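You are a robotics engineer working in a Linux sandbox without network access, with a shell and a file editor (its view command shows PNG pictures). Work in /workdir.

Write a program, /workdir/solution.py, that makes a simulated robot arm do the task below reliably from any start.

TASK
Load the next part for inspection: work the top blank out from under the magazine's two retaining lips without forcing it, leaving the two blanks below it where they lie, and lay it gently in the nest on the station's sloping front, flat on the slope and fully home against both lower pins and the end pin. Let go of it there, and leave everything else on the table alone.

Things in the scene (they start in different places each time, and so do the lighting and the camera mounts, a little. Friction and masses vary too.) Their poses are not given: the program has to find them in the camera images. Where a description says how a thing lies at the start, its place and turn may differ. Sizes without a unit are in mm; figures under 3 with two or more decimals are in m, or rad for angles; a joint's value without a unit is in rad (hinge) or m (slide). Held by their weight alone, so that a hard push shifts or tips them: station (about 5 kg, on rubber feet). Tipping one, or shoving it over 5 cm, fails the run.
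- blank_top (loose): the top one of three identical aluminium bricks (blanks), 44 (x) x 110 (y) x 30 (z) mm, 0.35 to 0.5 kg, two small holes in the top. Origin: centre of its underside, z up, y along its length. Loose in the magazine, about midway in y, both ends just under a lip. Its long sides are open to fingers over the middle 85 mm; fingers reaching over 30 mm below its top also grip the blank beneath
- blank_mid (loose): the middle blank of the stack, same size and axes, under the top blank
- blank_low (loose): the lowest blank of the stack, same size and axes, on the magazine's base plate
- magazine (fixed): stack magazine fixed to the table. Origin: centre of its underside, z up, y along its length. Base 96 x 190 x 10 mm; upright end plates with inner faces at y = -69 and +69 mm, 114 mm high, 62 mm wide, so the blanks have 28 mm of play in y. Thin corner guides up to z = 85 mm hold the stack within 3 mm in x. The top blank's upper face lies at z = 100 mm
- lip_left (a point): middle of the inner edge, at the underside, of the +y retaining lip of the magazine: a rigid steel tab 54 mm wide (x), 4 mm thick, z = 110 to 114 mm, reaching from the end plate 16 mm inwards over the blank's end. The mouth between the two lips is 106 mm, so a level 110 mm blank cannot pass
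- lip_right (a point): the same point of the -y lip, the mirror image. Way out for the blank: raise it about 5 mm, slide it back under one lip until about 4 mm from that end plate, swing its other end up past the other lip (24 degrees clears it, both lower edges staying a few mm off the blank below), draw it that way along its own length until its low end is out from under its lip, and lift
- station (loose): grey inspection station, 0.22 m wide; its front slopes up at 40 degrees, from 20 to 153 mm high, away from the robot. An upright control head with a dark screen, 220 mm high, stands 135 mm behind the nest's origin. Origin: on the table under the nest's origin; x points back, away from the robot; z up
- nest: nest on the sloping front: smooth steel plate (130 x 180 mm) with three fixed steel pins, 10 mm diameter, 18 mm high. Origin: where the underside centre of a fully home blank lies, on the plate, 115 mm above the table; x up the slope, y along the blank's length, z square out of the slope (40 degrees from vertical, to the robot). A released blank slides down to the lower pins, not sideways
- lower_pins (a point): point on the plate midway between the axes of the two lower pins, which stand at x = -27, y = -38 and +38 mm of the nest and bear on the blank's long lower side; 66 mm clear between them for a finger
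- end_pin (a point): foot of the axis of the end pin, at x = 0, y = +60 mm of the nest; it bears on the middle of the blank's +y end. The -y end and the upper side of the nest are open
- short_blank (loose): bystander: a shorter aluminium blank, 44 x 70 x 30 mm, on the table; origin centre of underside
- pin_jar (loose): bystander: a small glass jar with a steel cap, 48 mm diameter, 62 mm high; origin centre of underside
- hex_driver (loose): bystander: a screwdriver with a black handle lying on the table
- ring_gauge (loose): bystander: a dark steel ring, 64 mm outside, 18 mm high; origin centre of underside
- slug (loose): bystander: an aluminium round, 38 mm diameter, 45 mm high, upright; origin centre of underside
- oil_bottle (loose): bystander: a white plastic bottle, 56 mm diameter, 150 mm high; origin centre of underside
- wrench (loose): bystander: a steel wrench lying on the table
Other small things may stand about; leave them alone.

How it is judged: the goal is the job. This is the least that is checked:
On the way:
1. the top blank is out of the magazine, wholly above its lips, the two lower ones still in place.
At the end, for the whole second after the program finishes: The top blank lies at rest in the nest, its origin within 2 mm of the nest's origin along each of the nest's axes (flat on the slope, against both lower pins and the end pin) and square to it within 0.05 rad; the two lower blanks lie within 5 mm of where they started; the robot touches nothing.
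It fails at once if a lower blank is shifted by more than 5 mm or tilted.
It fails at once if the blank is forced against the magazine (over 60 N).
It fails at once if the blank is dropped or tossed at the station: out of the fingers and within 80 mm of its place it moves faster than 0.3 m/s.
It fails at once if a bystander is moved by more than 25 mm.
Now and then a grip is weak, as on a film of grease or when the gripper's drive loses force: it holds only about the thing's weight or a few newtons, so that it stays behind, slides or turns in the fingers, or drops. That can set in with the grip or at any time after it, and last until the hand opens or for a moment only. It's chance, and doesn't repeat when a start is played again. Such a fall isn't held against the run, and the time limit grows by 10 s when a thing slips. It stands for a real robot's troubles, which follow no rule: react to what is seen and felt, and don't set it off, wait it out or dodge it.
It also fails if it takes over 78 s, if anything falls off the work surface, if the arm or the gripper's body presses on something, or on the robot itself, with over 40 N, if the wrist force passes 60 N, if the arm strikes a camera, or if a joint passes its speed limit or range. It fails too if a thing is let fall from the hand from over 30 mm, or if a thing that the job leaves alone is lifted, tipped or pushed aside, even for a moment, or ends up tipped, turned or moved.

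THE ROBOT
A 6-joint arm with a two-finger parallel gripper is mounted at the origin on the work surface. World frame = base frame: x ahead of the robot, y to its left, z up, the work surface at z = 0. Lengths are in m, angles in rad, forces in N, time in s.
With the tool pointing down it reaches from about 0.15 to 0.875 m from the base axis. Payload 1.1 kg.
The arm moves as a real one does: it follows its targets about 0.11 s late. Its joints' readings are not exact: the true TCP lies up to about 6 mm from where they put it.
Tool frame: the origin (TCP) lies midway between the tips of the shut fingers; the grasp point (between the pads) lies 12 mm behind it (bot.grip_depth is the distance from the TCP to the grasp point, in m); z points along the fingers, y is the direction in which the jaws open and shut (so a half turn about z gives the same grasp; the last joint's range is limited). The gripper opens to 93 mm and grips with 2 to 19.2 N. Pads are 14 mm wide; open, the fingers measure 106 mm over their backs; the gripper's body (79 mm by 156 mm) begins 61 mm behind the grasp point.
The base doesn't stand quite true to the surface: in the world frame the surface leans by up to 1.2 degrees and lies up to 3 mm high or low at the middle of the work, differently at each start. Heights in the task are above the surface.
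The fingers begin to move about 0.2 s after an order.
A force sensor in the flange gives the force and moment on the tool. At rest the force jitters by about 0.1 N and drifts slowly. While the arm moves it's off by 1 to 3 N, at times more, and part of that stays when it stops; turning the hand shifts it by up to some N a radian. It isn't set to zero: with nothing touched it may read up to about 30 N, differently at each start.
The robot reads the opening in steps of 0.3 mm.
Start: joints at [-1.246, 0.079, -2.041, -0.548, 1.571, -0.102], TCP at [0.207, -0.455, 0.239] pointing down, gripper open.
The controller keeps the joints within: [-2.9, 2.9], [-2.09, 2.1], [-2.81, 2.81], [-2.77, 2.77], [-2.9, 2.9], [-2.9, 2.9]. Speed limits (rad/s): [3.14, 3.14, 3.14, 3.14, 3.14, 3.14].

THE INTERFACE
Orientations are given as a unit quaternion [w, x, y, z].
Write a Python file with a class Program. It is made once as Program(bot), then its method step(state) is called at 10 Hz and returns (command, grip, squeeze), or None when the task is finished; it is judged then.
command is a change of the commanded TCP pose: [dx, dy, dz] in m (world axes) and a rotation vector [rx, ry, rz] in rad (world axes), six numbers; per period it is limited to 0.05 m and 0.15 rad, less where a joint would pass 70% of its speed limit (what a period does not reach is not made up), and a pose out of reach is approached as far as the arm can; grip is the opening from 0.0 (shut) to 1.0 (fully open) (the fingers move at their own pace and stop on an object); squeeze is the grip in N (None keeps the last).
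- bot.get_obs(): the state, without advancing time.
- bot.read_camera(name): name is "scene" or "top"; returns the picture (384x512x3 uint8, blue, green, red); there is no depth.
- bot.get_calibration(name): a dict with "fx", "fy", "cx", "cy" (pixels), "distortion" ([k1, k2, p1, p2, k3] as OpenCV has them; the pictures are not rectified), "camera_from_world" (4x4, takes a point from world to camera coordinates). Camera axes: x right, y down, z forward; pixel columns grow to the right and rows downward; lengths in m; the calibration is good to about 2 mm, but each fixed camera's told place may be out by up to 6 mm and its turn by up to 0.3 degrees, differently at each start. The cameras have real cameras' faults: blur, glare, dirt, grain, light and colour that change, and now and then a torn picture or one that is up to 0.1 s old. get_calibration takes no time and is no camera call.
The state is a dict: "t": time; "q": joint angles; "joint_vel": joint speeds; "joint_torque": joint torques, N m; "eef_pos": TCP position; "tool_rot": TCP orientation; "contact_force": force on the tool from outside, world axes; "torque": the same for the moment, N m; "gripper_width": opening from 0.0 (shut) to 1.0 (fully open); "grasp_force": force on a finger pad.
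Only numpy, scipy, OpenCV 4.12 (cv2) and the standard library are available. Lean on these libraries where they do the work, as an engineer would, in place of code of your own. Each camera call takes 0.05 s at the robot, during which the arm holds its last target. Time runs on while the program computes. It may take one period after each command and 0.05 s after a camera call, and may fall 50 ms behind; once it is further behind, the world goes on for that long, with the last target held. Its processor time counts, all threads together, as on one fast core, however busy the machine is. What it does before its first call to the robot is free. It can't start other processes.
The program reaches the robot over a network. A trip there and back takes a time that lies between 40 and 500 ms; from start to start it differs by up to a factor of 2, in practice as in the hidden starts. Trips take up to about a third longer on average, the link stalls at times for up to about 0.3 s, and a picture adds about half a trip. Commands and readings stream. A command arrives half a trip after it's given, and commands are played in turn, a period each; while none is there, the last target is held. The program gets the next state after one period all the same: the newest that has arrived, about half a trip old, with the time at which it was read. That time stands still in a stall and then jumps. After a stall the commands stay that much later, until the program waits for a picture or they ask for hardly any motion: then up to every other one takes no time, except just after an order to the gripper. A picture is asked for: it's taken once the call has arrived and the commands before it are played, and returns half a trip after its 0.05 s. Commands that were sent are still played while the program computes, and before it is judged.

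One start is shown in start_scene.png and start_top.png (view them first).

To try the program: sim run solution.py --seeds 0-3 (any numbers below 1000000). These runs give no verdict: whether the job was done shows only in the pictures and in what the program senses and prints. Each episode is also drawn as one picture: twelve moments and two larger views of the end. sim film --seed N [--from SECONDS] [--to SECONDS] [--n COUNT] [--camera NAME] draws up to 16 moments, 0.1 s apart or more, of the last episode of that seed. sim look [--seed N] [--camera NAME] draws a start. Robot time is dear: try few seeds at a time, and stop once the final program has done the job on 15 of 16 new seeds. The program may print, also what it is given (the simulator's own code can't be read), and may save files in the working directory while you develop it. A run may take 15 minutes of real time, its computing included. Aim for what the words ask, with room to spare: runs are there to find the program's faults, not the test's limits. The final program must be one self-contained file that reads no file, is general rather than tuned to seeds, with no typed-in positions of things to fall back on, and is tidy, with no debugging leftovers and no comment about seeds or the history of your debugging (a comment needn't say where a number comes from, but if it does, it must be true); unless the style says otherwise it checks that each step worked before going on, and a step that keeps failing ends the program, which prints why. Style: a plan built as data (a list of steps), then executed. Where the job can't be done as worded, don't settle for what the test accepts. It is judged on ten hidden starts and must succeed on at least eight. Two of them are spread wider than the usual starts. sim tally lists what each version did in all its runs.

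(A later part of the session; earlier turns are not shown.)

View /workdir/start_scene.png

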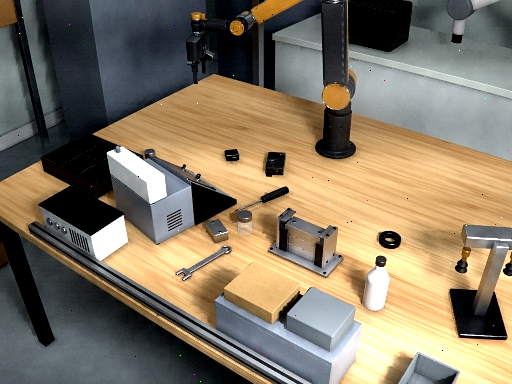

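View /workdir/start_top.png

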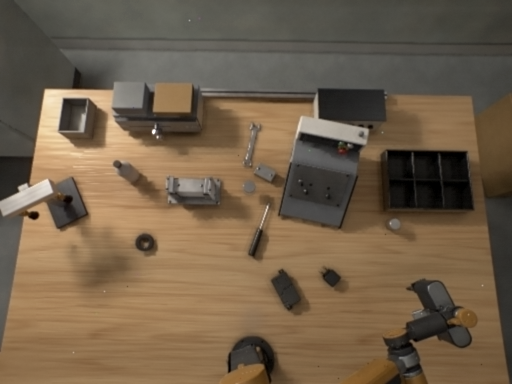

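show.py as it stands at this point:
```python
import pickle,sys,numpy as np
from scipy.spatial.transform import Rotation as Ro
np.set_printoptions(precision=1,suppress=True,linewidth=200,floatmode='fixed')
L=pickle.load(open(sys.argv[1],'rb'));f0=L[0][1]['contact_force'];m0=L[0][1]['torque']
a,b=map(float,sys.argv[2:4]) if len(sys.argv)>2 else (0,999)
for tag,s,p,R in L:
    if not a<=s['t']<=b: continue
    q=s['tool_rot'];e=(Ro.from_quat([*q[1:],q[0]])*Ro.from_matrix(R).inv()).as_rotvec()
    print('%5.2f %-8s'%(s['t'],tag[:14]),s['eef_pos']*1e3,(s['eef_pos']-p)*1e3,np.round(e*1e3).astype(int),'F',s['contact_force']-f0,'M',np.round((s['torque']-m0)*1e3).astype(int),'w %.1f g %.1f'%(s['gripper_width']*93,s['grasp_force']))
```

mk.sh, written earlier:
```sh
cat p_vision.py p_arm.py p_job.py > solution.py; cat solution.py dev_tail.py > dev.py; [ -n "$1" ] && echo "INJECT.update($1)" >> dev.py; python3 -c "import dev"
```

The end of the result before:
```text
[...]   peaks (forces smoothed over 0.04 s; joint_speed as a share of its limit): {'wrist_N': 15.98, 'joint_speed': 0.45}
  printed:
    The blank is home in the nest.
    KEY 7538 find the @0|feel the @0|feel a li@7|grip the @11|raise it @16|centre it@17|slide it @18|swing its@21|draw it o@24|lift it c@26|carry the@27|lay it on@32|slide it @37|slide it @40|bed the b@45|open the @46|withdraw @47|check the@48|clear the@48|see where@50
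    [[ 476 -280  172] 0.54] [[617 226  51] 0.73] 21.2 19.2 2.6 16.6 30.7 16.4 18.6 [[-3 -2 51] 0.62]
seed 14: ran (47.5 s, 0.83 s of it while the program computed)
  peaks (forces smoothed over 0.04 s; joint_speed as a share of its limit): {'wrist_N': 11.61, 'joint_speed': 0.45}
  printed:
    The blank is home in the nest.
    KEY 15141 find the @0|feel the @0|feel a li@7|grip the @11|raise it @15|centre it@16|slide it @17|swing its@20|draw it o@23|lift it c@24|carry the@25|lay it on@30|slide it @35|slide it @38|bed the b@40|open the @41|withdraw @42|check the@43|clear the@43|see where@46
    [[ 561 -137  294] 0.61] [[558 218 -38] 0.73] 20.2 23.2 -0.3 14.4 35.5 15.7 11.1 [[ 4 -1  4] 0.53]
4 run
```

```bash
cd /workdir; python3 show.py data/log_7538.pkl 39 45.5 | cut -c1-150 | awk 'NR%2'; sh mk.sh "{'15623':('draw it',1.2,'open',0.6),'38364':('carry',1.9,'open',0.6),'7538':('lay it',2.0,'open',0.5),'15141':('swing',1.0,2.0,99)}"; sim run dev.py --seeds 11-14
```

```text
39.06 slide it down  [607.3 207.5 115.8] [-1.2 -0.1 -0.4] [ 0 -5 -1] F [ 5.5  1.7 -2.3] M [ -44 -532  430] w 43.7 g 19.2
39.26 slide it down  [607.2 207.5 115.9] [-1.4 -0.1 -0.2] [ 0 -7 -2] F [ 5.4  1.8 -2.2] M [ -24 -708  445] w 43.7 g 19.2
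39.37 slide it down  [607.5 207.6 115.6] [-1.1 -0.0 -0.6] [ 0 -4 -2] F [ 2.5  1.4 -1.4] M [-163 -394  316] w 43.7 g 19.2
39.66 slide it down  [607.9 207.8 115.0] [-0.6  0.2 -1.1] [-2  1 -1] F [ 2.1  0.2 -2.6] M [-205 -207  239] w 43.7 g 19.2
39.86 slide it along [607.9 207.8 115.0] [-0.5 -2.8 -1.1] [-1  2 -1] F [ 1.8  0.8 -3.6] M [-151  -63  289] w 43.7 g 19.2
40.06 slide it along [608.1 208.0 114.9] [-0.2 -5.5 -1.2] [-2  3 -1] F [ 0.4  0.4 -4.7] M [-203  238  279] w 43.7 g 19.2
40.26 slide it along [607.8 211.3 115.2] [-0.4 -3.6 -0.9] [-1  2 -1] F [-0.7  1.2 -5.5] M [-150  550  325] w 44.0 g 19.2
40.46 slide it along [607.8 214.1 115.9] [-0.3 -2.2 -0.3] [-1  1  0] F [-1.4  0.3 -5.4] M [-120  621  335] w 44.0 g 19.2
40.66 slide it along [608.1 215.1 116.3] [ 0.0 -2.6  0.1] [-2 -1 -2] F [-0.9 -0.8 -5.8] M [-288  622  194] w 44.0 g 19.2
40.86 slide it along [608.2 215.3 115.9] [ 0.2 -3.1 -0.3] [-4  0 -4] F [-1.3 -3.6 -5.7] M [-734  635 -183] w 44.0 g 19.2
41.06 slide it along [608.2 215.9 115.8] [ 0.3 -3.2 -0.4] [-4  0 -5] F [-1.3 -4.3 -5.2] M [-835  630 -257] w 44.0 g 19.2
41.26 slide it along [608.2 216.5 115.7] [ 0.3 -3.3 -0.4] [-4  0 -5] F [-1.4 -4.5 -5.3] M [-856  631 -267] w 44.0 g 19.2
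41.46 slide it along [608.2 217.1 115.7] [ 0.3 -3.4 -0.4] [-4  0 -5] F [-1.9 -4.6 -5.8] M [-860  626 -282] w 44.0 g 19.2
41.66 slide it along [608.1 217.8 115.7] [ 0.3 -3.4 -0.4] [-4  0 -5] F [-1.1 -5.1 -5.1] M [-845  626 -281] w 44.0 g 19.2
41.86 slide it along [608.1 218.5 115.7] [ 0.3 -3.4 -0.4] [-4  0 -5] F [-1.4 -5.2 -5.5] M [-867  635 -276] w 44.0 g 19.2
42.06 slide it along [608.1 219.2 115.7] [ 0.3 -3.4 -0.4] [-4  0 -5] F [-1.4 -4.6 -5.0] M [-835  635 -291] w 44.0 g 19.2
42.26 slide it along [608.0 219.9 115.7] [ 0.3 -3.4 -0.4] [-4  0 -5] F [-1.1 -4.5 -4.4] M [-865  652 -306] w 44.0 g 19.2
42.46 slide it along [608.0 220.5 115.7] [ 0.3 -3.5 -0.4] [-4  0 -5] F [-1.8 -5.2 -4.9] M [-905  646 -335] w 44.0 g 19.2
42.66 slide it along [608.0 221.2 115.8] [ 0.3 -3.5 -0.4] [-4  0 -5] F [-2.2 -5.0 -5.0] M [-874  666 -311] w 44.0 g 19.2
42.86 slide it along [607.9 221.9 115.8] [ 0.3 -3.5 -0.4] [-4  0 -5] F [-2.0 -5.1 -4.9] M [-900  651 -326] w 44.0 g 19.2
43.06 slide it along [607.9 222.6 115.8] [ 0.3 -3.5 -0.4] [-4  0 -5] F [-1.7 -5.0 -5.4] M [-881  651 -319] w 44.0 g 19.2
43.26 slide it along [607.9 223.3 115.8] [ 0.3 -3.5 -0.4] [-4  0 -5] F [-2.2 -5.2 -5.0] M [-923  642 -329] w 44.0 g 19.2
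43.46 slide it along [607.8 224.0 115.8] [ 0.3 -3.5 -0.3] [-4  0 -5] F [-2.1 -5.2 -5.5] M [-902  649 -315] w 44.0 g 19.2
43.66 slide it along [607.8 224.7 115.8] [ 0.3 -3.5 -0.3] [-4 -1 -6] F [-2.1 -5.1 -5.6] M [-917  649 -346] w 44.0 g 19.2
43.86 slide it along [607.8 225.4 115.8] [ 0.3 -3.5 -0.3] [-4 -1 -5] F [-1.7 -5.1 -5.2] M [-870  645 -329] w 44.0 g 19.2
44.06 slide it along [607.8 226.1 115.8] [ 0.3 -3.5 -0.3] [-4 -1 -5] F [-2.0 -5.3 -5.3] M [-901  655 -315] w 44.0 g 19.2
44.26 slide it along [607.8 226.2 115.8] [ 0.2  0.0 -0.4] [-5 -1 -7] F [-2.6 -6.5 -5.0] M [-1056   640  -449] w 44.0 g 19.2
44.46 slide it along [607.8 226.2 115.8] [ 0.2  0.0 -0.4] [-6 -1 -8] F [-3.1 -8.1 -4.7] M [-1211   717  -559] w 44.0 g 19.2
44.66 slide it along [607.9 226.2 115.8] [ 0.3 -0.0 -0.3] [-3  0 -3] F [-3.5 -4.5 -4.8] M [-793  805 -251] w 44.0 g 19.2
44.86 slide it along [607.9 226.2 115.8] [ 0.3 -0.0 -0.3] [-3 -1 -3] F [-3.5 -4.2 -4.8] M [-791  773 -259] w 44.0 g 19.2
45.06 bed the blank  [607.9 226.2 115.8] [ 0.1 -0.0  1.1] [-3 -1 -3] F [-3.7 -4.4 -4.6] M [-804  794 -263] w 44.0 g 19.2
45.26 bed the blank  [607.9 226.2 115.8] [ 0.1 -0.0  1.1] [-3 -2 -3] F [-5.2 -4.9 -2.9] M [-859  882 -286] w 44.0 g 19.2
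45.46 bed the blank  [607.9 226.2 115.8] [ 0.2 -0.0  1.1] [-3 -3 -3] F [-8.0 -5.4 -0.4] M [-958 1132 -337] w 44.0 g 19.2
seed 11: stopped at 78.00 s: out of time (78.0 s, 0.7 s of it while the program computed)
  peaks (forces smoothed over 0.04 s; joint_speed as a share of its limit): {'wrist_N': 12.65, 'joint_speed': 0.45}
  printed:
    INJECT ('draw it', 1.2, 'open', 0.6) 26.65
    27.6 s: could not lift it clear: the blank has left the fingers.
    44.0 s: could not slide it back under one lip: the blank is held off its middle.
seed 12: ran (72.47 s, 1.5 s of it while the program computed)
  peaks (forces smoothed over 0.04 s; joint_speed as a share of its limit): {'wrist_N': 14.02, 'joint_speed': 0.38}
  printed:
    INJECT ('carry', 1.9, 'open', 0.6) 27.9083
    29.0 s: could not carry the blank to the nest: the blank has left the fingers.
    41.2 s: could not grip the fallen blank: the fingers are not on the blank's sides.
    56.1 s: could not grip the fallen blank: the fingers are not on the blank's sides.
    Giving up: could not grip the fallen blank: the fingers are not on the blank's sides.
    KEY 38364 find the @0|feel the @0|feel a li@9|grip the @12|raise it @16|centre it@17|slide it @18|swing its@20|draw it o@23|lift it c@25|carry the@26|withdraw @29|check the@30|clear the@30|see where@32|feel the @32|grip the @38|make sure@41|withdraw @43|check the@44|clear the@45|see where@47|feel the @47|grip the @53|make sure@56|withdraw @58|check the@59|clear the@60|see where@62|feel the @62|grip the @67
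    [[ 604  270 -210] 0.62] [[ 564 -267  107] 0.61] 21.8 14.1 0.9 15.1 [[  0  -4 395] 0.04] [[ 535 -104  340] 0.56] 6.8 [[  45   27 -241] 0.04] [[ 540 -102  356] 0.59] 6.6 [[ -11   -6 -205] 0.03] [[ 547 -101  389] 0.61] 6.5
seed 13: ran (47.76 s, 1.07 s of it while the program computed)
  peaks (forces smoothed over 0.04 s; joint_speed as a share of its limit): {'wrist_N': 15.93, 'joint_speed': 0.45}
  printed:
    INJECT ('lay it', 2.0, 'open', 0.5) 33.9333
    The blank is home in the nest.
    KEY 7538 find the @0|feel the @0|feel a li@7|grip the @11|raise it @16|centre it@17|slide it @18|swing its@21|draw it o@24|lift it c@25|carry the@26|lay it on@32|slide it @36|slide it @38|bed the b@40|open the @41|withdraw @42|check the@43|clear the@44|see where@46
    [[ 476 -280  172] 0.54] [[617 226  51] 0.73] 21.2 19.2 2.8 15.8 26.9 16.4 7.7 [[-4 -2 48] 0.62]
seed 14: ran (63.43 s, 0.77 s of it while the program computed)
  peaks (forces smoothed over 0.04 s; joint_speed as a share of its limit): {'wrist_N': 11.64, 'joint_speed': 0.45}
  printed:
    INJECT ('swing', 1.0, 2.0, 99) 20.6
    22.6 s: could not swing its other end up: the grip has lost its force.
    The blank is home in the nest.
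    KEY 15141 find the @0|feel the @0|feel a li@7|grip the @11|raise it @15|centre it@16|slide it @17|swing its@20|take the @23|open the @27|grip the @28|raise it @32|centre it@33|slide it @34|swing its@36|draw it o@39|lift it c@40|carry the@41|lay it on@46|slide it @51|slide it @54|bed the b@56|open the @57|withdraw @58|check the@59|clear the@59|see where@62
    [[ 561 -137  294] 0.61] [[558 218 -38] 0.73] 20.2 23.2 -0.3 14.4 1.5 2.8 2.9 35.4 15.7 11.0 [[ 4 -1  5] 0.53]
seed 11 drawn, picture: /workdir/pics/film_36_11.png
seed 12 drawn, picture: /workdir/pics/film_36_12.png
seed 13 drawn, picture: /workdir/pics/film_36_13.png
seed 14 drawn, picture: /workdir/pics/film_36_14.png
4 run
```

```bash
cd /workdir; python3 - <<'E'
import pickle
L=pickle.load(open('data/log_15623.pkl','rb'))
print([(l[0][:14],round(l[1]['t'],1)) for i,l in enumerate(L) if i==0 or l[0]!=L[i-1][0]])
E
python3 show.py data/log_15623.pkl 26 56 | cut -c1-150 | awk 'NR%4==0'; sim film --seed 11 --from 26.4 --to 28.6 --n 8; sim film --seed 12 --from 27.8 --to 29.3 --n 8
```

View /workdir/pics/film_36_12.png

```text
[('find the magaz', 0.0), ('feel the top o', 0.1), ('feel a lip', 8.9), ('grip the top b', 12.3), ('raise it off t', 17.4), ('centre it betw', 18.6), ('slide it back ', 20.2), ('swing its othe', 22.4), ('draw it out fr', 25.4), ('lift it clear', 26.8), ('make sure the ', 27.6), ('withdraw the h', 27.9), ('feel for the b', 28.6), ('grip the top b', 35.5), ('raise it off t', 39.9), ('centre it betw', 41.0), ('slide it back ', 42.6), ('set the blank ', 44.0), ('open the hand', 45.1), ('grip the top b', 46.2), ('raise it off t', 50.1), ('centre it betw', 51.4), ('slide it back ', 53.0), ('swing its othe', 54.5), ('draw it out fr', 57.5), ('lift it clear', 59.0), ('carry the blan', 60.1), ('lay it on the ', 65.0), ('slide it down ', 68.8), ('slide it along', 71.8), ('bed the blank ', 74.8), ('open the hand', 75.5), ('withdraw the h', 76.7)]
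26.35 draw it out fr [575.6 170.7 101.0] [ 1.2  4.0 -2.0] [-1  0  0] F [-0.6  2.4 -4.4] M [ 449 -221  -30] w 43.7 g 19.2
26.75 lift it clear [574.3 166.4 103.1] [ 0.0 -0.0 -1.2] [-1  0  0] F [-0.7  2.5 -4.5] M [ 479 -223  -34] w 43.7 g 19.2
27.15 lift it clear [574.6 166.2 109.4] [  0.4  -0.2 -17.2] [-2 -2  0] F [-0.7  1.8 -0.2] M [ 147 -114  -36] w 49.4 g 0.0
27.55 lift it clear [574.5 166.3 136.3] [  0.2  -0.0 -17.3] [-1  0  0] F [-1.3  2.0 -0.6] M [ 151 -116  -32] w 47.1 g 0.0
27.95 withdraw the h [574.4 166.4 153.8] [ 0.1 -0.0  0.2] [-1  0  0] F [-0.9  2.1  0.2] M [ 137 -112  -39] w 0.6 g 0.0
28.35 withdraw the h [574.6 166.9 156.5] [ -2.9 -10.6 -21.8] [-2  3 -1] F [-0.6  2.3  0.1] M [ 136 -123  -27] w 0.6 g 0.0
28.75 feel for the b [578.7 180.2 184.9] [-2.3 -9.0 -3.7] [ 0 -1  0] F [-0.9  1.9  0.7] M [ 143 -129  -28] w 0.6 g 0.0
29.15 feel for the b [582.7 195.2 187.1] [ 0.8  2.8 12.6] [-1 -1  0] F [-1.4  2.8  0.7] M [ 149 -130  -46] w 0.6 g 0.0
29.55 feel for the b [580.1 187.2 161.5] [ 2.5  9.5 19.7] [-1  0  1] F [-0.7  2.3  1.4] M [ 138 -118  -29] w 0.6 g 0.0
29.95 feel for the b [577.7 177.8 141.8] [0.1 0.1 0.1] [-1  0  0] F [-0.8  2.5  1.0] M [ 139 -125  -39] w 0.6 g 0.0
30.35 feel for the b [577.6 177.8 141.7] [0.0 0.0 1.5] [-1  0  0] F [-1.2  2.3  1.0] M [ 135 -133  -44] w 0.6 g 0.0
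30.75 feel for the b [577.6 177.6 138.6] [ 0.0 -0.2  4.5] [-1  0  0] F [-1.1  2.6  0.4] M [ 124 -125  -39] w 0.6 g 0.0
31.15 feel for the b [577.6 177.5 132.4] [ 0.0 -0.2  4.3] [-1  0  0] F [-1.5  2.7  1.4] M [ 142 -116  -50] w 0.6 g 0.0
31.55 feel for the b [577.6 177.5 126.4] [ 0.0 -0.2  3.7] [-1  0  0] F [-0.9  3.3  0.7] M [ 145 -122  -29] w 0.6 g 0.0
31.95 feel for the b [577.7 177.6 121.8] [ 0.1 -0.2  2.6] [-1  0  0] F [-0.6  2.1  1.2] M [ 144 -116  -29] w 0.6 g 0.0
32.35 feel for the b [577.6 177.5 118.1] [ 0.0 -0.2  2.6] [-1  0  0] F [-0.8  1.5  0.4] M [ 138 -113  -35] w 0.6 g 0.0
32.75 feel for the b [577.6 177.5 114.5] [ 0.0 -0.2  2.6] [-1  0  0] F [-0.7  2.2  1.2] M [ 148 -122  -27] w 0.6 g 0.0
33.15 feel for the b [577.6 177.5 110.9] [ 0.0 -0.2  2.6] [-1  0  0] F [-1.1  2.7  1.0] M [ 144 -120  -42] w 0.6 g 0.0
33.55 feel for the b [577.6 177.5 107.3] [ 0.0 -0.2  2.6] [-1  0  0] F [-0.7  2.5  0.4] M [ 140 -123  -25] w 0.6 g 0.0
33.95 feel for the b [577.6 177.5 103.7] [ 0.0 -0.2  2.6] [-1  0  0] F [-0.7  2.0  1.4] M [ 140 -117  -36] w 0.6 g 0.0
34.35 feel for the b [577.6 177.5 100.1] [ 0.0 -0.2  2.6] [-1  0  0] F [-1.5  2.3  1.0] M [ 140 -123  -38] w 0.6 g 0.0
34.75 feel for the b [577.6 177.6  96.5] [ 0.0 -0.2  2.6] [-1  0  0] F [-1.3  2.6  0.2] M [ 138 -124  -31] w 0.6 g 0.0
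35.15 feel for the b [578.5 177.7  94.4] [ 0.9 -0.1 -6.0] [-1 -3  0] F [-3.5  2.7  7.8] M [-385  378 -180] w 0.6 g 3.4
35.55 grip the top b [576.7 177.3  98.4] [-1.0 -0.8 -1.9] [-14   7   0] F [-1.1  2.6  0.5] M [ 143 -111  -38] w 0.6 g 0.0
35.94 grip the top b [578.0 180.6 100.0] [-1.2 -2.8  1.2] [-186   55    2] F [-1.2  1.6  0.8] M [ 140 -109  -38] w 23.3 g 0.0
36.34 grip the top b [579.8 185.7  98.7] [-0.6 -1.6  0.9] [-102   30    1] F [-1.4  1.0  0.8] M [ 30 -62 -59] w 92.7 g 0.0
36.75 grip the top b [580.5 187.6  98.0] [0.1 0.3 1.1] [-1  0  1] F [-1.1  0.3  0.3] M [  6 -24 -65] w 93.0 g 0.0
37.15 grip the top b [581.0 187.4  94.9] [ 0.6  0.1 15.3] [ 0 -3  0] F [-1.7 -0.1  1.0] M [  3 -39 -74] w 93.0 g 0.0
37.55 grip the top b [580.3 187.2  73.6] [-0.1 -0.1  6.9] [-1  1  0] F [-1.5  0.3  0.4] M [ 12 -36 -66] w 93.0 g 0.0
37.95 grip the top b [580.5 187.2  66.9] [ 0.0 -0.1  0.1] [-1  0  0] F [-2.0  0.2  0.5] M [-11 -39 -73] w 93.0 g 0.0
38.35 grip the top b [580.5 187.2  66.9] [ 0.1 -0.1  0.1] [-1  0  0] F [-1.7 -0.2  0.6] M [ -4 -35 -68] w 93.0 g 0.0
38.75 grip the top b [580.5 187.2  66.9] [ 0.0 -0.1  0.1] [-1  0  0] F [-1.9  0.0  0.6] M [  2 -29 -82] w 63.5 g 0.0
39.15 grip the top b [580.5 187.2  66.9] [ 0.1 -0.1  0.1] [-1  0  0] F [-0.7  0.2  1.0] M [ 31 -42 -78] w 44.0 g 3.0
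39.55 grip the top b [580.5 187.2  66.9] [ 0.1 -0.1  0.1] [-1  0  0] F [-1.6  0.3  1.7] M [ 10  53 -79] w 43.7 g 19.2
39.95 raise it off t [580.5 187.2  66.9] [ 0.1 -0.1 -4.9] [-1  0  0] F [-1.9  0.2  1.5] M [ 23  60 -69] w 43.7 g 19.2
40.35 raise it off t [578.9 186.8  69.4] [-1.5 -0.5 -2.4] [-2  5  0] F [-1.0  0.6 -4.3] M [-19 -34 -64] w 43.7 g 19.2
40.75 raise it off t [579.9 187.0  71.3] [-0.5 -0.3 -0.5] [-1  2  0] F [-1.4  0.5 -4.7] M [-18 -19 -72] w 43.7 g 19.2
41.15 centre it betw [580.3 187.1  71.7] [-1.3  0.1 -0.1] [-1  1  0] F [-1.3 -0.3 -4.3] M [-28 -12 -65] w 43.7 g 19.2
41.55 centre it betw [582.3 187.1  73.2] [-1.5  0.8  1.5] [ 0 -2  0] F [-2.0  0.9 -4.6] M [-25 -11 -78] w 43.7 g 19.2
41.95 centre it betw [583.1 186.7  71.2] [ 2.6 -0.6 -0.6] [0 3 2] F [-6.5  1.1 -3.1] M [210 842 171] w 44.0 g 19.2
42.35 centre it betw [582.0 185.9  71.5] [ 1.6 -1.4 -0.3] [-2  0 -2] F [-1.5  0.1 -4.1] M [-24 -20 -62] w 43.7 g 19.2
42.75 slide it back  [580.7 186.9  71.8] [-0.6 -3.2  0.1] [-1  0  0] F [-1.3  0.1 -4.2] M [-19 -12 -68] w 43.7 g 19.2
43.15 slide it back  [581.6 191.0  73.0] [-0.7 -2.6  1.2] [-1 -2  0] F [-1.4 -0.0 -5.4] M [  4 -24 -68] w 43.7 g 19.2
43.55 slide it back  [581.9 191.1  71.3] [ 1.5  3.7 -0.5] [-5  2 -1] F [-3.9 -7.5 -3.3] M [-1071   404    87] w 43.7 g 19.2
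43.95 set the blank  [580.5 188.2  71.6] [-0.0  0.8  0.5] [0 1 1] F [-1.4  0.4 -4.6] M [-32 -20 -62] w 43.7 g 19.2
44.35 set the blank  [580.9 187.5  72.0] [0.4 0.0 3.7] [ 0 -2  0] F [-2.0  0.7 -4.0] M [-39 -16 -77] w 43.7 g 19.2
44.75 set the blank  [580.5 187.3  68.1] [ 0.1 -0.1  2.6] [-1  0  0] F [-0.7  0.4 -4.2] M [-26 -27 -65] w 43.7 g 19.2
45.15 open the hand [581.5 187.6  67.0] [1.0 0.1 0.0] [ 0 -4  0] F [-3.7 -0.4  5.2] M [-69 509 -75] w 43.7 g 19.2
45.55 open the hand [580.7 187.4  66.5] [ 0.2 -0.1 -0.5] [-1  1  0] F [-1.7 -0.3  0.2] M [ 11 -38 -66] w 46.2 g 0.0
45.95 open the hand [580.6 187.3  66.9] [ 0.1 -0.1 -0.0] [-1  0  0] F [-1.3 -0.0 -0.3] M [ -4 -26 -84] w 59.6 g 0.0
46.35 grip the top b [580.5 187.3  67.0] [ -0.4  -1.7 -10.6] [-1  0  0] F [-1.4 -0.3 -0.5] M [ 10 -25 -68] w 64.1 g 0.0
46.75 grip the top b [580.9 188.7  83.1] [ -0.9  -3.4 -14.7] [-1  2 -1] F [-1.4  0.8 -0.5] M [  9 -47 -69] w 90.5 g 0.0
47.15 grip the top b [581.8 191.9  98.0] [-0.0 -0.2  3.9] [-1  0  0] F [-1.5  0.4  0.4] M [ -5 -46 -74] w 93.0 g 0.0
47.55 grip the top b [582.9 192.2  93.1] [ 1.1  0.1 18.6] [ 0 -2  0] F [-1.5  1.1  0.9] M [ 15 -35 -78] w 93.0 g 0.0
47.95 grip the top b [581.9 192.0  71.9] [ 0.0 -0.1  5.2] [-1  1  0] F [-1.1  0.7  0.2] M [  1 -33 -64] w 93.0 g 0.0
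48.35 grip the top b [581.9 192.0  66.9] [ 0.1 -0.1  0.1] [-1  0  0] F [-1.8  0.1  0.5] M [  9 -39 -76] w 93.0 g 0.0
48.75 grip the top b [581.9 192.0  66.9] [ 0.1 -0.1  0.1] [-1  0  0] F [-1.9  0.0  0.5] M [ -5 -40 -68] w 93.0 g 0.0
49.14 grip the top b [581.9 192.0  66.9] [ 0.1 -0.1  0.1] [-1  0  0] F [-1.9  0.6  0.6] M [  5 -22 -60] w 59.3 g 0.0
49.55 grip the top b [581.8 192.0  66.8] [-0.1 -0.1  0.0] [-1  0  0] F [-0.9  0.3  0.4] M [ 43 -62 -75] w 44.0 g 3.0
49.94 grip the top b [581.8 192.0  66.8] [-0.1 -0.1  0.0] [-1  0  0] F [-1.3  0.4  1.0] M [ 20  20 -92] w 43.7 g 19.2
50.35 raise it off t [581.8 192.0  66.8] [-0.1 -0.1 -5.0] [-1  0  0] F [-1.5  0.6  1.0] M [ 25  24 -82] w 43.7 g 19.2
50.75 raise it off t [580.4 191.6  69.9] [-1.4 -0.4 -1.9] [-2  5  0] F [-1.7 -0.1 -4.9] M [ -1 -30 -71] w 43.7 g 19.2
51.15 raise it off t [581.5 191.9  71.5] [-0.3 -0.2 -0.3] [-1  1  0] F [-2.1 -0.0 -5.1] M [ -5 -30 -75] w 43.7 g 19.2
51.55 centre it betw [581.8 192.0  71.7] [-1.8  0.4 -0.0] [-1  1  0] F [-2.1  0.2 -4.7] M [-13 -24 -72] w 43.7 g 19.2
51.95 centre it betw [584.1 192.2  73.1] [-1.7  1.3  1.4] [ 0 -2  1] F [-1.8  0.6 -5.6] M [  4 -28 -69] w 43.7 g 19.2
52.35 centre it betw [584.5 191.7  70.8] [ 2.7 -0.4 -1.0] [0 5 3] F [-7.3  2.2 -3.1] M [ 306 1075  240] w 44.0 g 19.2
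52.75 centre it betw [582.8 190.9  71.7] [ 1.1 -1.2 -0.1] [-2  0 -2] F [-1.4  0.1 -5.4] M [  4 -28 -80] w 43.7 g 19.2
53.14 slide it back  [581.9 191.9  71.8] [-0.4 -2.2  0.1] [-1  0  0] F [-1.0  0.2 -4.5] M [ -5 -23 -62] w 43.7 g 19.2
53.55 slide it back  [582.5 194.5  72.9] [-0.6 -2.4  1.1] [-1 -1  0] F [-2.3  0.3 -4.1] M [ -1 -43 -73] w 43.7 g 19.2
53.95 slide it back  [583.0 195.4  71.4] [ 1.4  3.8 -0.4] [-5  1 -1] F [-4.2 -5.0 -3.1] M [-945  358   72] w 43.7 g 19.2
54.35 slide it back  [581.7 193.4  71.1] [ 0.1  1.7 -0.7] [0 2 1] F [-1.9  0.8 -4.6] M [-31 -13 -70] w 43.7 g 19.2
54.75 swing its othe [581.6 191.8  71.8] [ 0.1  0.5 -0.6] [11 -3  0] F [-1.3  0.1 -4.2] M [-20 -34 -81] w 43.7 g 19.2
55.14 swing its othe [581.3 190.1  72.2] [ 0.0 -0.2 -2.7] [ 43 -12  -1] F [-1.3  0.7 -4.4] M [ 11 -42 -71] w 43.7 g 19.2
55.55 swing its othe [581.1 189.8  75.5] [ 0.3  1.1 -3.5] [ 67 -19   0] F [-1.4  0.9 -4.0] M [ 90 -65 -64] w 43.7 g 19.2
55.95 swing its othe [580.7 188.5  79.9] [ 0.3  1.0 -4.0] [ 78 -23   0] F [-1.2  0.5 -4.9] M [179 -98 -59] w 43.7 g 19.2
picture: /workdir/pics/part_0_11.png
picture: /workdir/pics/part_1_12.png
```

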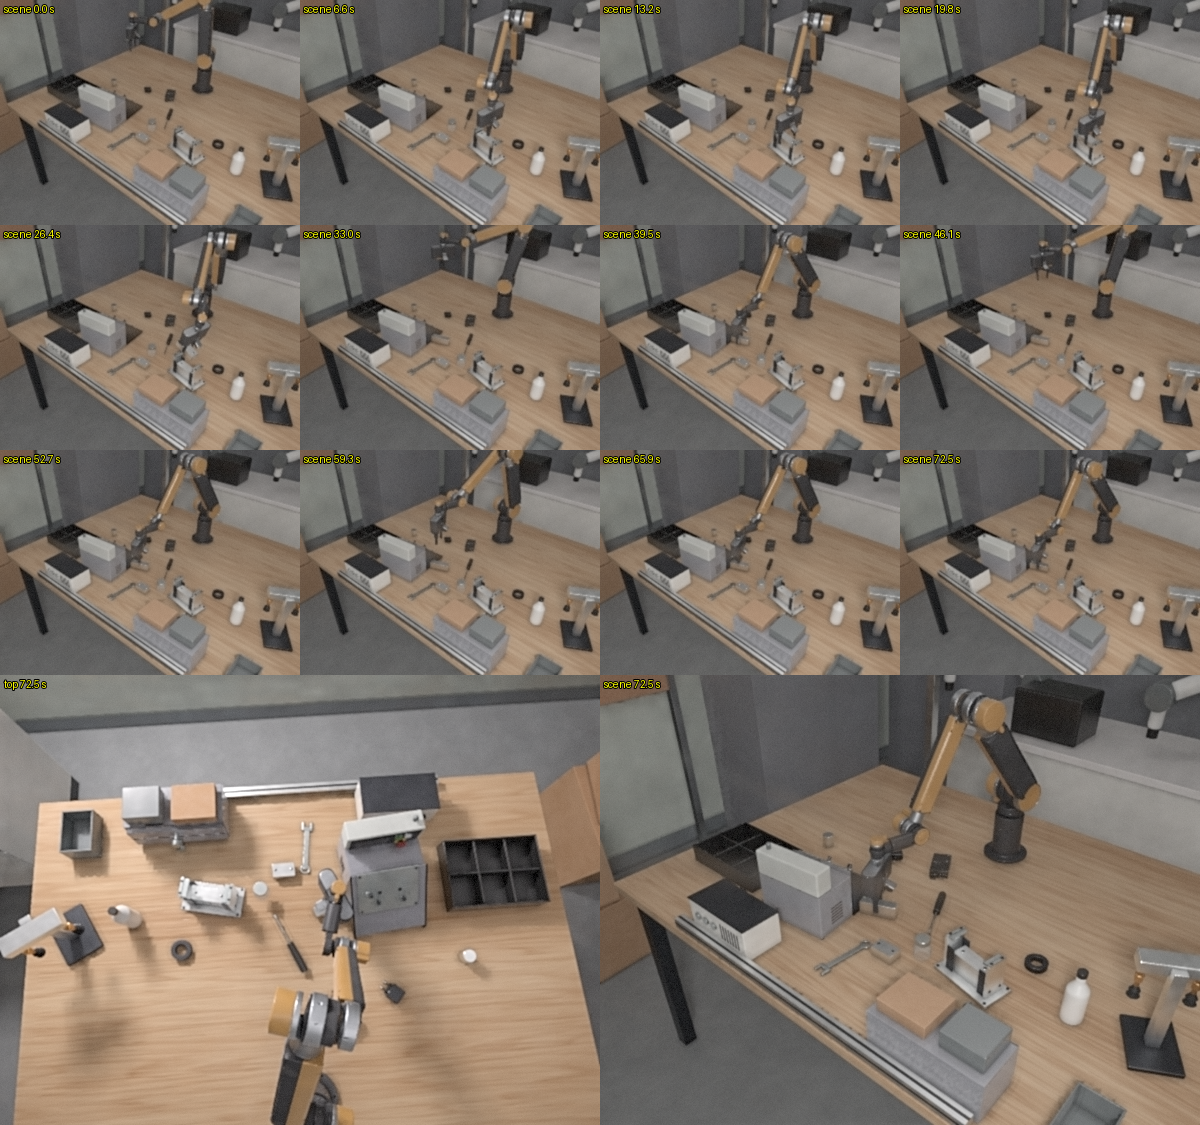

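```bash
cd /workdir; python3 show.py data/log_15141.pkl 13.5 19 | cut -c1-150
```

```text
13.50 grip the top b [ 561.8 -140.5   71.7] [ 0.0  0.1 -0.0] [-2 -1  0] F [-0.5  1.0 -0.0] M [-1 -6 34] w 93.0 g 0.0
13.60 grip the top b [ 561.8 -140.5   71.7] [ 0.0  0.1 -0.0] [-2 -1  0] F [-0.6  1.0  0.2] M [-18   4  40] w 89.6 g 0.0
13.71 grip the top b [ 561.8 -140.5   71.7] [ 0.0  0.1 -0.0] [-2 -1  0] F [-0.3  1.0  0.1] M [-15  -3  39] w 79.7 g 0.0
13.80 grip the top b [ 561.8 -140.5   71.7] [ 0.0  0.1 -0.0] [-2 -1  0] F [-0.6  0.8  0.1] M [ 2  2 41] w 71.5 g 0.0
13.90 grip the top b [ 561.7 -140.6   71.7] [-0.0 -0.0 -0.0] [-2 -1  0] F [-0.3  0.9  0.1] M [-7  6 35] w 62.1 g 0.0
14.00 grip the top b [ 561.7 -140.7   71.7] [-0.0 -0.1 -0.0] [-2 -1  0] F [-0.3  0.7  0.3] M [-13   3  27] w 52.5 g 0.0
14.10 grip the top b [ 561.6 -140.8   71.6] [-0.2 -0.2 -0.2] [-2  0  0] F [1.9 2.6 0.6] M [126 -98  30] w 44.0 g 2.6
14.20 grip the top b [ 561.5 -140.8   71.5] [-0.3 -0.2 -0.2] [-2  0  0] F [-0.4  0.9 -0.3] M [ -8 151  32] w 44.0 g 3.0
14.31 grip the top b [ 561.5 -140.8   71.5] [-0.3 -0.2 -0.2] [-2  0  0] F [-0.3  1.1  0.1] M [ -7 156  38] w 44.0 g 3.0
14.40 grip the top b [ 561.5 -140.8   71.5] [-0.2 -0.2 -0.2] [-2  0  0] F [-0.5  0.9 -0.5] M [-16 168  38] w 44.0 g 3.0
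14.50 grip the top b [ 561.5 -140.8   71.5] [-0.3 -0.2 -0.2] [-2  0  0] F [-0.6  1.3 -0.1] M [-34 226  25] w 43.7 g 19.2
14.60 grip the top b [ 561.5 -140.8   71.5] [-0.3 -0.2 -0.2] [-2  0  0] F [-1.0  1.1  0.2] M [-39 227  27] w 43.7 g 19.2
14.70 grip the top b [ 561.5 -140.8   71.5] [-0.3 -0.2 -0.2] [-2  0  0] F [-0.5  1.0  0.5] M [-32 244  27] w 43.7 g 19.2
14.80 grip the top b [ 561.5 -140.8   71.5] [-0.3 -0.2 -0.2] [-2  0  0] F [-0.8  0.9  0.2] M [-40 255  35] w 43.7 g 19.2
14.91 grip the top b [ 561.5 -140.8   71.5] [-0.3 -0.2 -0.2] [-2  0  0] F [-0.7  1.0  0.2] M [-43 252  24] w 43.7 g 19.2
15.00 raise it off t [ 561.5 -140.8   71.5] [-0.3 -0.2 -2.7] [-2  0  0] F [-0.6  0.8 -0.2] M [-37 247  34] w 43.7 g 19.2
15.10 raise it off t [ 561.5 -140.8   71.5] [-0.3 -0.2 -5.2] [-2  0  0] F [-1.3  0.7 -0.2] M [-50 247  26] w 43.7 g 19.2
15.20 raise it off t [ 561.3 -140.7   71.5] [-0.4 -0.1 -5.2] [-2  1  0] F [ 0.2  0.4 -1.2] M [-128  -87   39] w 43.7 g 19.2
15.31 raise it off t [ 560.2 -140.2   72.3] [-1.6  0.4 -4.4] [0 5 0] F [ 0.4  0.8 -5.3] M [12 36 35] w 43.7 g 19.2
15.40 raise it off t [ 560.4 -140.3   74.2] [-1.4  0.3 -2.5] [0 4 0] F [-0.3  0.1 -4.6] M [-11   1  22] w 43.7 g 19.2
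15.51 raise it off t [ 560.5 -140.3   75.1] [-1.2  0.3 -1.7] [-1  3  0] F [ 0.1  0.6 -4.4] M [-13   4  24] w 43.7 g 19.2
15.60 raise it off t [ 560.6 -140.3   75.3] [-1.2  0.2 -1.4] [-1  2  0] F [ 0.0  0.0 -4.3] M [-14  14  16] w 43.7 g 19.2
15.70 raise it off t [ 560.8 -140.4   75.6] [-1.0  0.2 -1.1] [-1  2  0] F [ 0.2 -0.0 -4.3] M [-9 19 18] w 43.7 g 19.2
15.80 raise it off t [ 561.2 -140.5   76.1] [-0.6  0.0 -0.7] [-1  1  0] F [-0.1  0.2 -4.3] M [-3  1 28] w 43.7 g 19.2
15.91 raise it off t [ 561.4 -140.6   76.3] [-0.4 -0.0 -0.4] [-2  0  0] F [-0.7  0.3 -4.7] M [-18   4  36] w 43.7 g 19.2
16.00 centre it betw [ 561.5 -140.7   76.4] [-0.9 -0.3 -0.3] [-2  0  0] F [-1.1  0.7 -4.7] M [-13  21  37] w 43.7 g 19.2
16.11 centre it betw [ 561.5 -140.7   76.4] [-1.4 -0.5 -0.3] [-2  0  0] F [-0.6  1.0 -4.3] M [-17  54  30] w 43.7 g 19.2
16.21 centre it betw [ 561.5 -140.8   76.5] [-1.9 -0.8 -0.2] [-2  0  0] F [-1.7  0.6 -4.9] M [-46 279  42] w 43.7 g 19.2
16.30 centre it betw [ 561.6 -141.0   76.6] [-1.9 -0.9 -0.2] [-3  1 -1] F [-3.7 -0.3 -4.8] M [-58 622  62] w 44.0 g 19.2
16.41 centre it betw [ 561.6 -141.0   76.6] [ 2.7  0.5 -0.1] [-4  3 -1] F [-7.1 -0.9 -3.7] M [-156 1207  100] w 44.0 g 19.2
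16.51 centre it betw [ 561.6 -141.0   76.6] [ 2.7  0.5 -0.1] [-4  3 -1] F [-7.6 -1.2 -3.4] M [-169 1326  111] w 44.0 g 19.2
16.60 centre it betw [ 561.5 -140.9   76.7] [ 2.6  0.5 -0.0] [-3  1  0] F [-1.4 -0.3 -5.2] M [-128  271   43] w 43.7 g 19.2
16.71 centre it betw [ 560.8 -140.9   77.4] [1.9 0.5 0.7] [-3 -3  1] F [ 0.5  0.8 -4.5] M [-10  27  10] w 43.7 g 19.2
16.80 centre it betw [ 560.1 -140.9   77.2] [1.2 0.5 0.5] [-2 -2  1] F [-0.3  0.6 -4.3] M [-2  9 25] w 43.7 g 19.2
16.90 centre it betw [ 559.6 -141.0   76.9] [0.7 0.4 0.2] [-2 -1  1] F [ 0.3 -0.7 -3.5] M [-1 22 -3] w 43.7 g 19.2
17.00 centre it betw [ 559.3 -141.1   76.7] [0.4 0.3 0.0] [-2 -1  0] F [ 0.5 -0.1 -4.1] M [-8 11 23] w 43.7 g 19.2
17.10 slide it back  [ 559.2 -141.3   76.7] [-0.2  1.6 -0.0] [-2 -1  0] F [ 0.3  0.4 -3.9] M [-18  24  16] w 43.7 g 19.2
17.21 slide it back  [ 559.0 -141.3   76.7] [-0.7  3.0 -0.0] [-2 -1  0] F [ 0.3  0.2 -4.5] M [ 1 13 23] w 43.7 g 19.2
17.31 slide it back  [ 558.9 -141.9   76.7] [-1.3  3.9 -0.0] [-2 -1  0] F [ 0.2  0.7 -4.6] M [ 6 18 34] w 43.7 g 19.2
17.40 slide it back  [ 558.9 -143.1   76.9] [-1.7  4.1  0.2] [-2 -1  0] F [ 0.3  0.8 -4.3] M [-10  25  37] w 43.7 g 19.2
17.50 slide it back  [ 559.8 -144.7   77.6] [-1.3  3.9  0.9] [-3 -2  0] F [-0.1  0.6 -4.1] M [-11   1  27] w 43.7 g 19.2
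17.60 slide it back  [ 560.3 -146.2   77.5] [-1.2  3.8  0.7] [-3 -2  0] F [-0.4  0.7 -4.6] M [-17  10  32] w 43.7 g 19.2
17.71 slide it back  [ 560.7 -147.8   77.0] [-1.0  3.0  0.3] [-2 -1  0] F [-0.5  1.0 -4.2] M [-7 21 41] w 43.7 g 19.2
17.81 slide it back  [ 561.2 -149.2   76.8] [-0.7  2.2  0.1] [-2 -1  0] F [-1.1  1.2 -4.7] M [-9 15 46] w 43.7 g 19.2
17.91 slide it back  [ 561.5 -150.3   76.7] [-0.6  1.7 -0.0] [-2 -1  0] F [-1.0  0.5 -4.3] M [-18   9  37] w 43.7 g 19.2
18.01 slide it back  [ 561.7 -151.0   76.6] [-0.6  1.7 -0.1] [-2  0  0] F [-0.5  0.2 -4.4] M [-1  4 26] w 43.7 g 19.2
18.10 slide it back  [ 561.9 -151.6   76.6] [-0.6  1.8 -0.1] [-2  0  0] F [ 0.4 -0.1 -4.9] M [-11  24  21] w 43.7 g 19.2
18.20 slide it back  [ 562.1 -152.3   76.6] [-0.6  1.8 -0.1] [-2  0  0] F [-0.2  0.2 -4.6] M [-13  12  27] w 43.7 g 19.2
18.30 slide it back  [ 562.4 -152.9   76.6] [-0.6  1.8 -0.1] [-2  0  0] F [-0.5 -0.1 -4.6] M [-6 21 33] w 43.7 g 19.2
18.40 slide it back  [ 562.6 -153.6   76.6] [-0.6  1.8 -0.1] [-2  0  0] F [ 0.2  0.4 -5.1] M [-12  20  31] w 43.7 g 19.2
18.50 slide it back  [ 562.8 -154.3   76.6] [-0.6  1.8 -0.1] [-2  0  0] F [ 0.5  0.5 -4.6] M [-11  29  19] w 43.7 g 19.2
18.61 slide it back  [ 563.0 -155.0   76.6] [-0.6  1.7 -0.1] [-2  0  0] F [ 0.2  0.1 -5.2] M [-16  19   9] w 43.7 g 19.2
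18.70 slide it back  [ 563.1 -155.3   76.5] [-0.5  1.5 -0.2] [-1  0  0] F [-0.5  1.8 -4.3] M [278 112 -13] w 43.7 g 19.2
18.80 slide it back  [ 563.1 -155.3   76.2] [-0.6  2.2 -0.5] [0 0 1] F [-1.3  3.8 -3.8] M [575 249 -46] w 43.7 g 19.2
18.90 slide it back  [ 563.1 -155.2   76.0] [-0.6  2.2 -0.7] [1 1 1] F [-2.0  5.2 -3.3] M [782 352 -88] w 43.7 g 19.2
19.00 slide it back  [ 563.2 -155.2   75.9] [ 1.2 -3.8 -0.8] [1 1 1] F [-2.5  6.4 -3.7] M [ 937  436 -103] w 43.7 g 19.2
```

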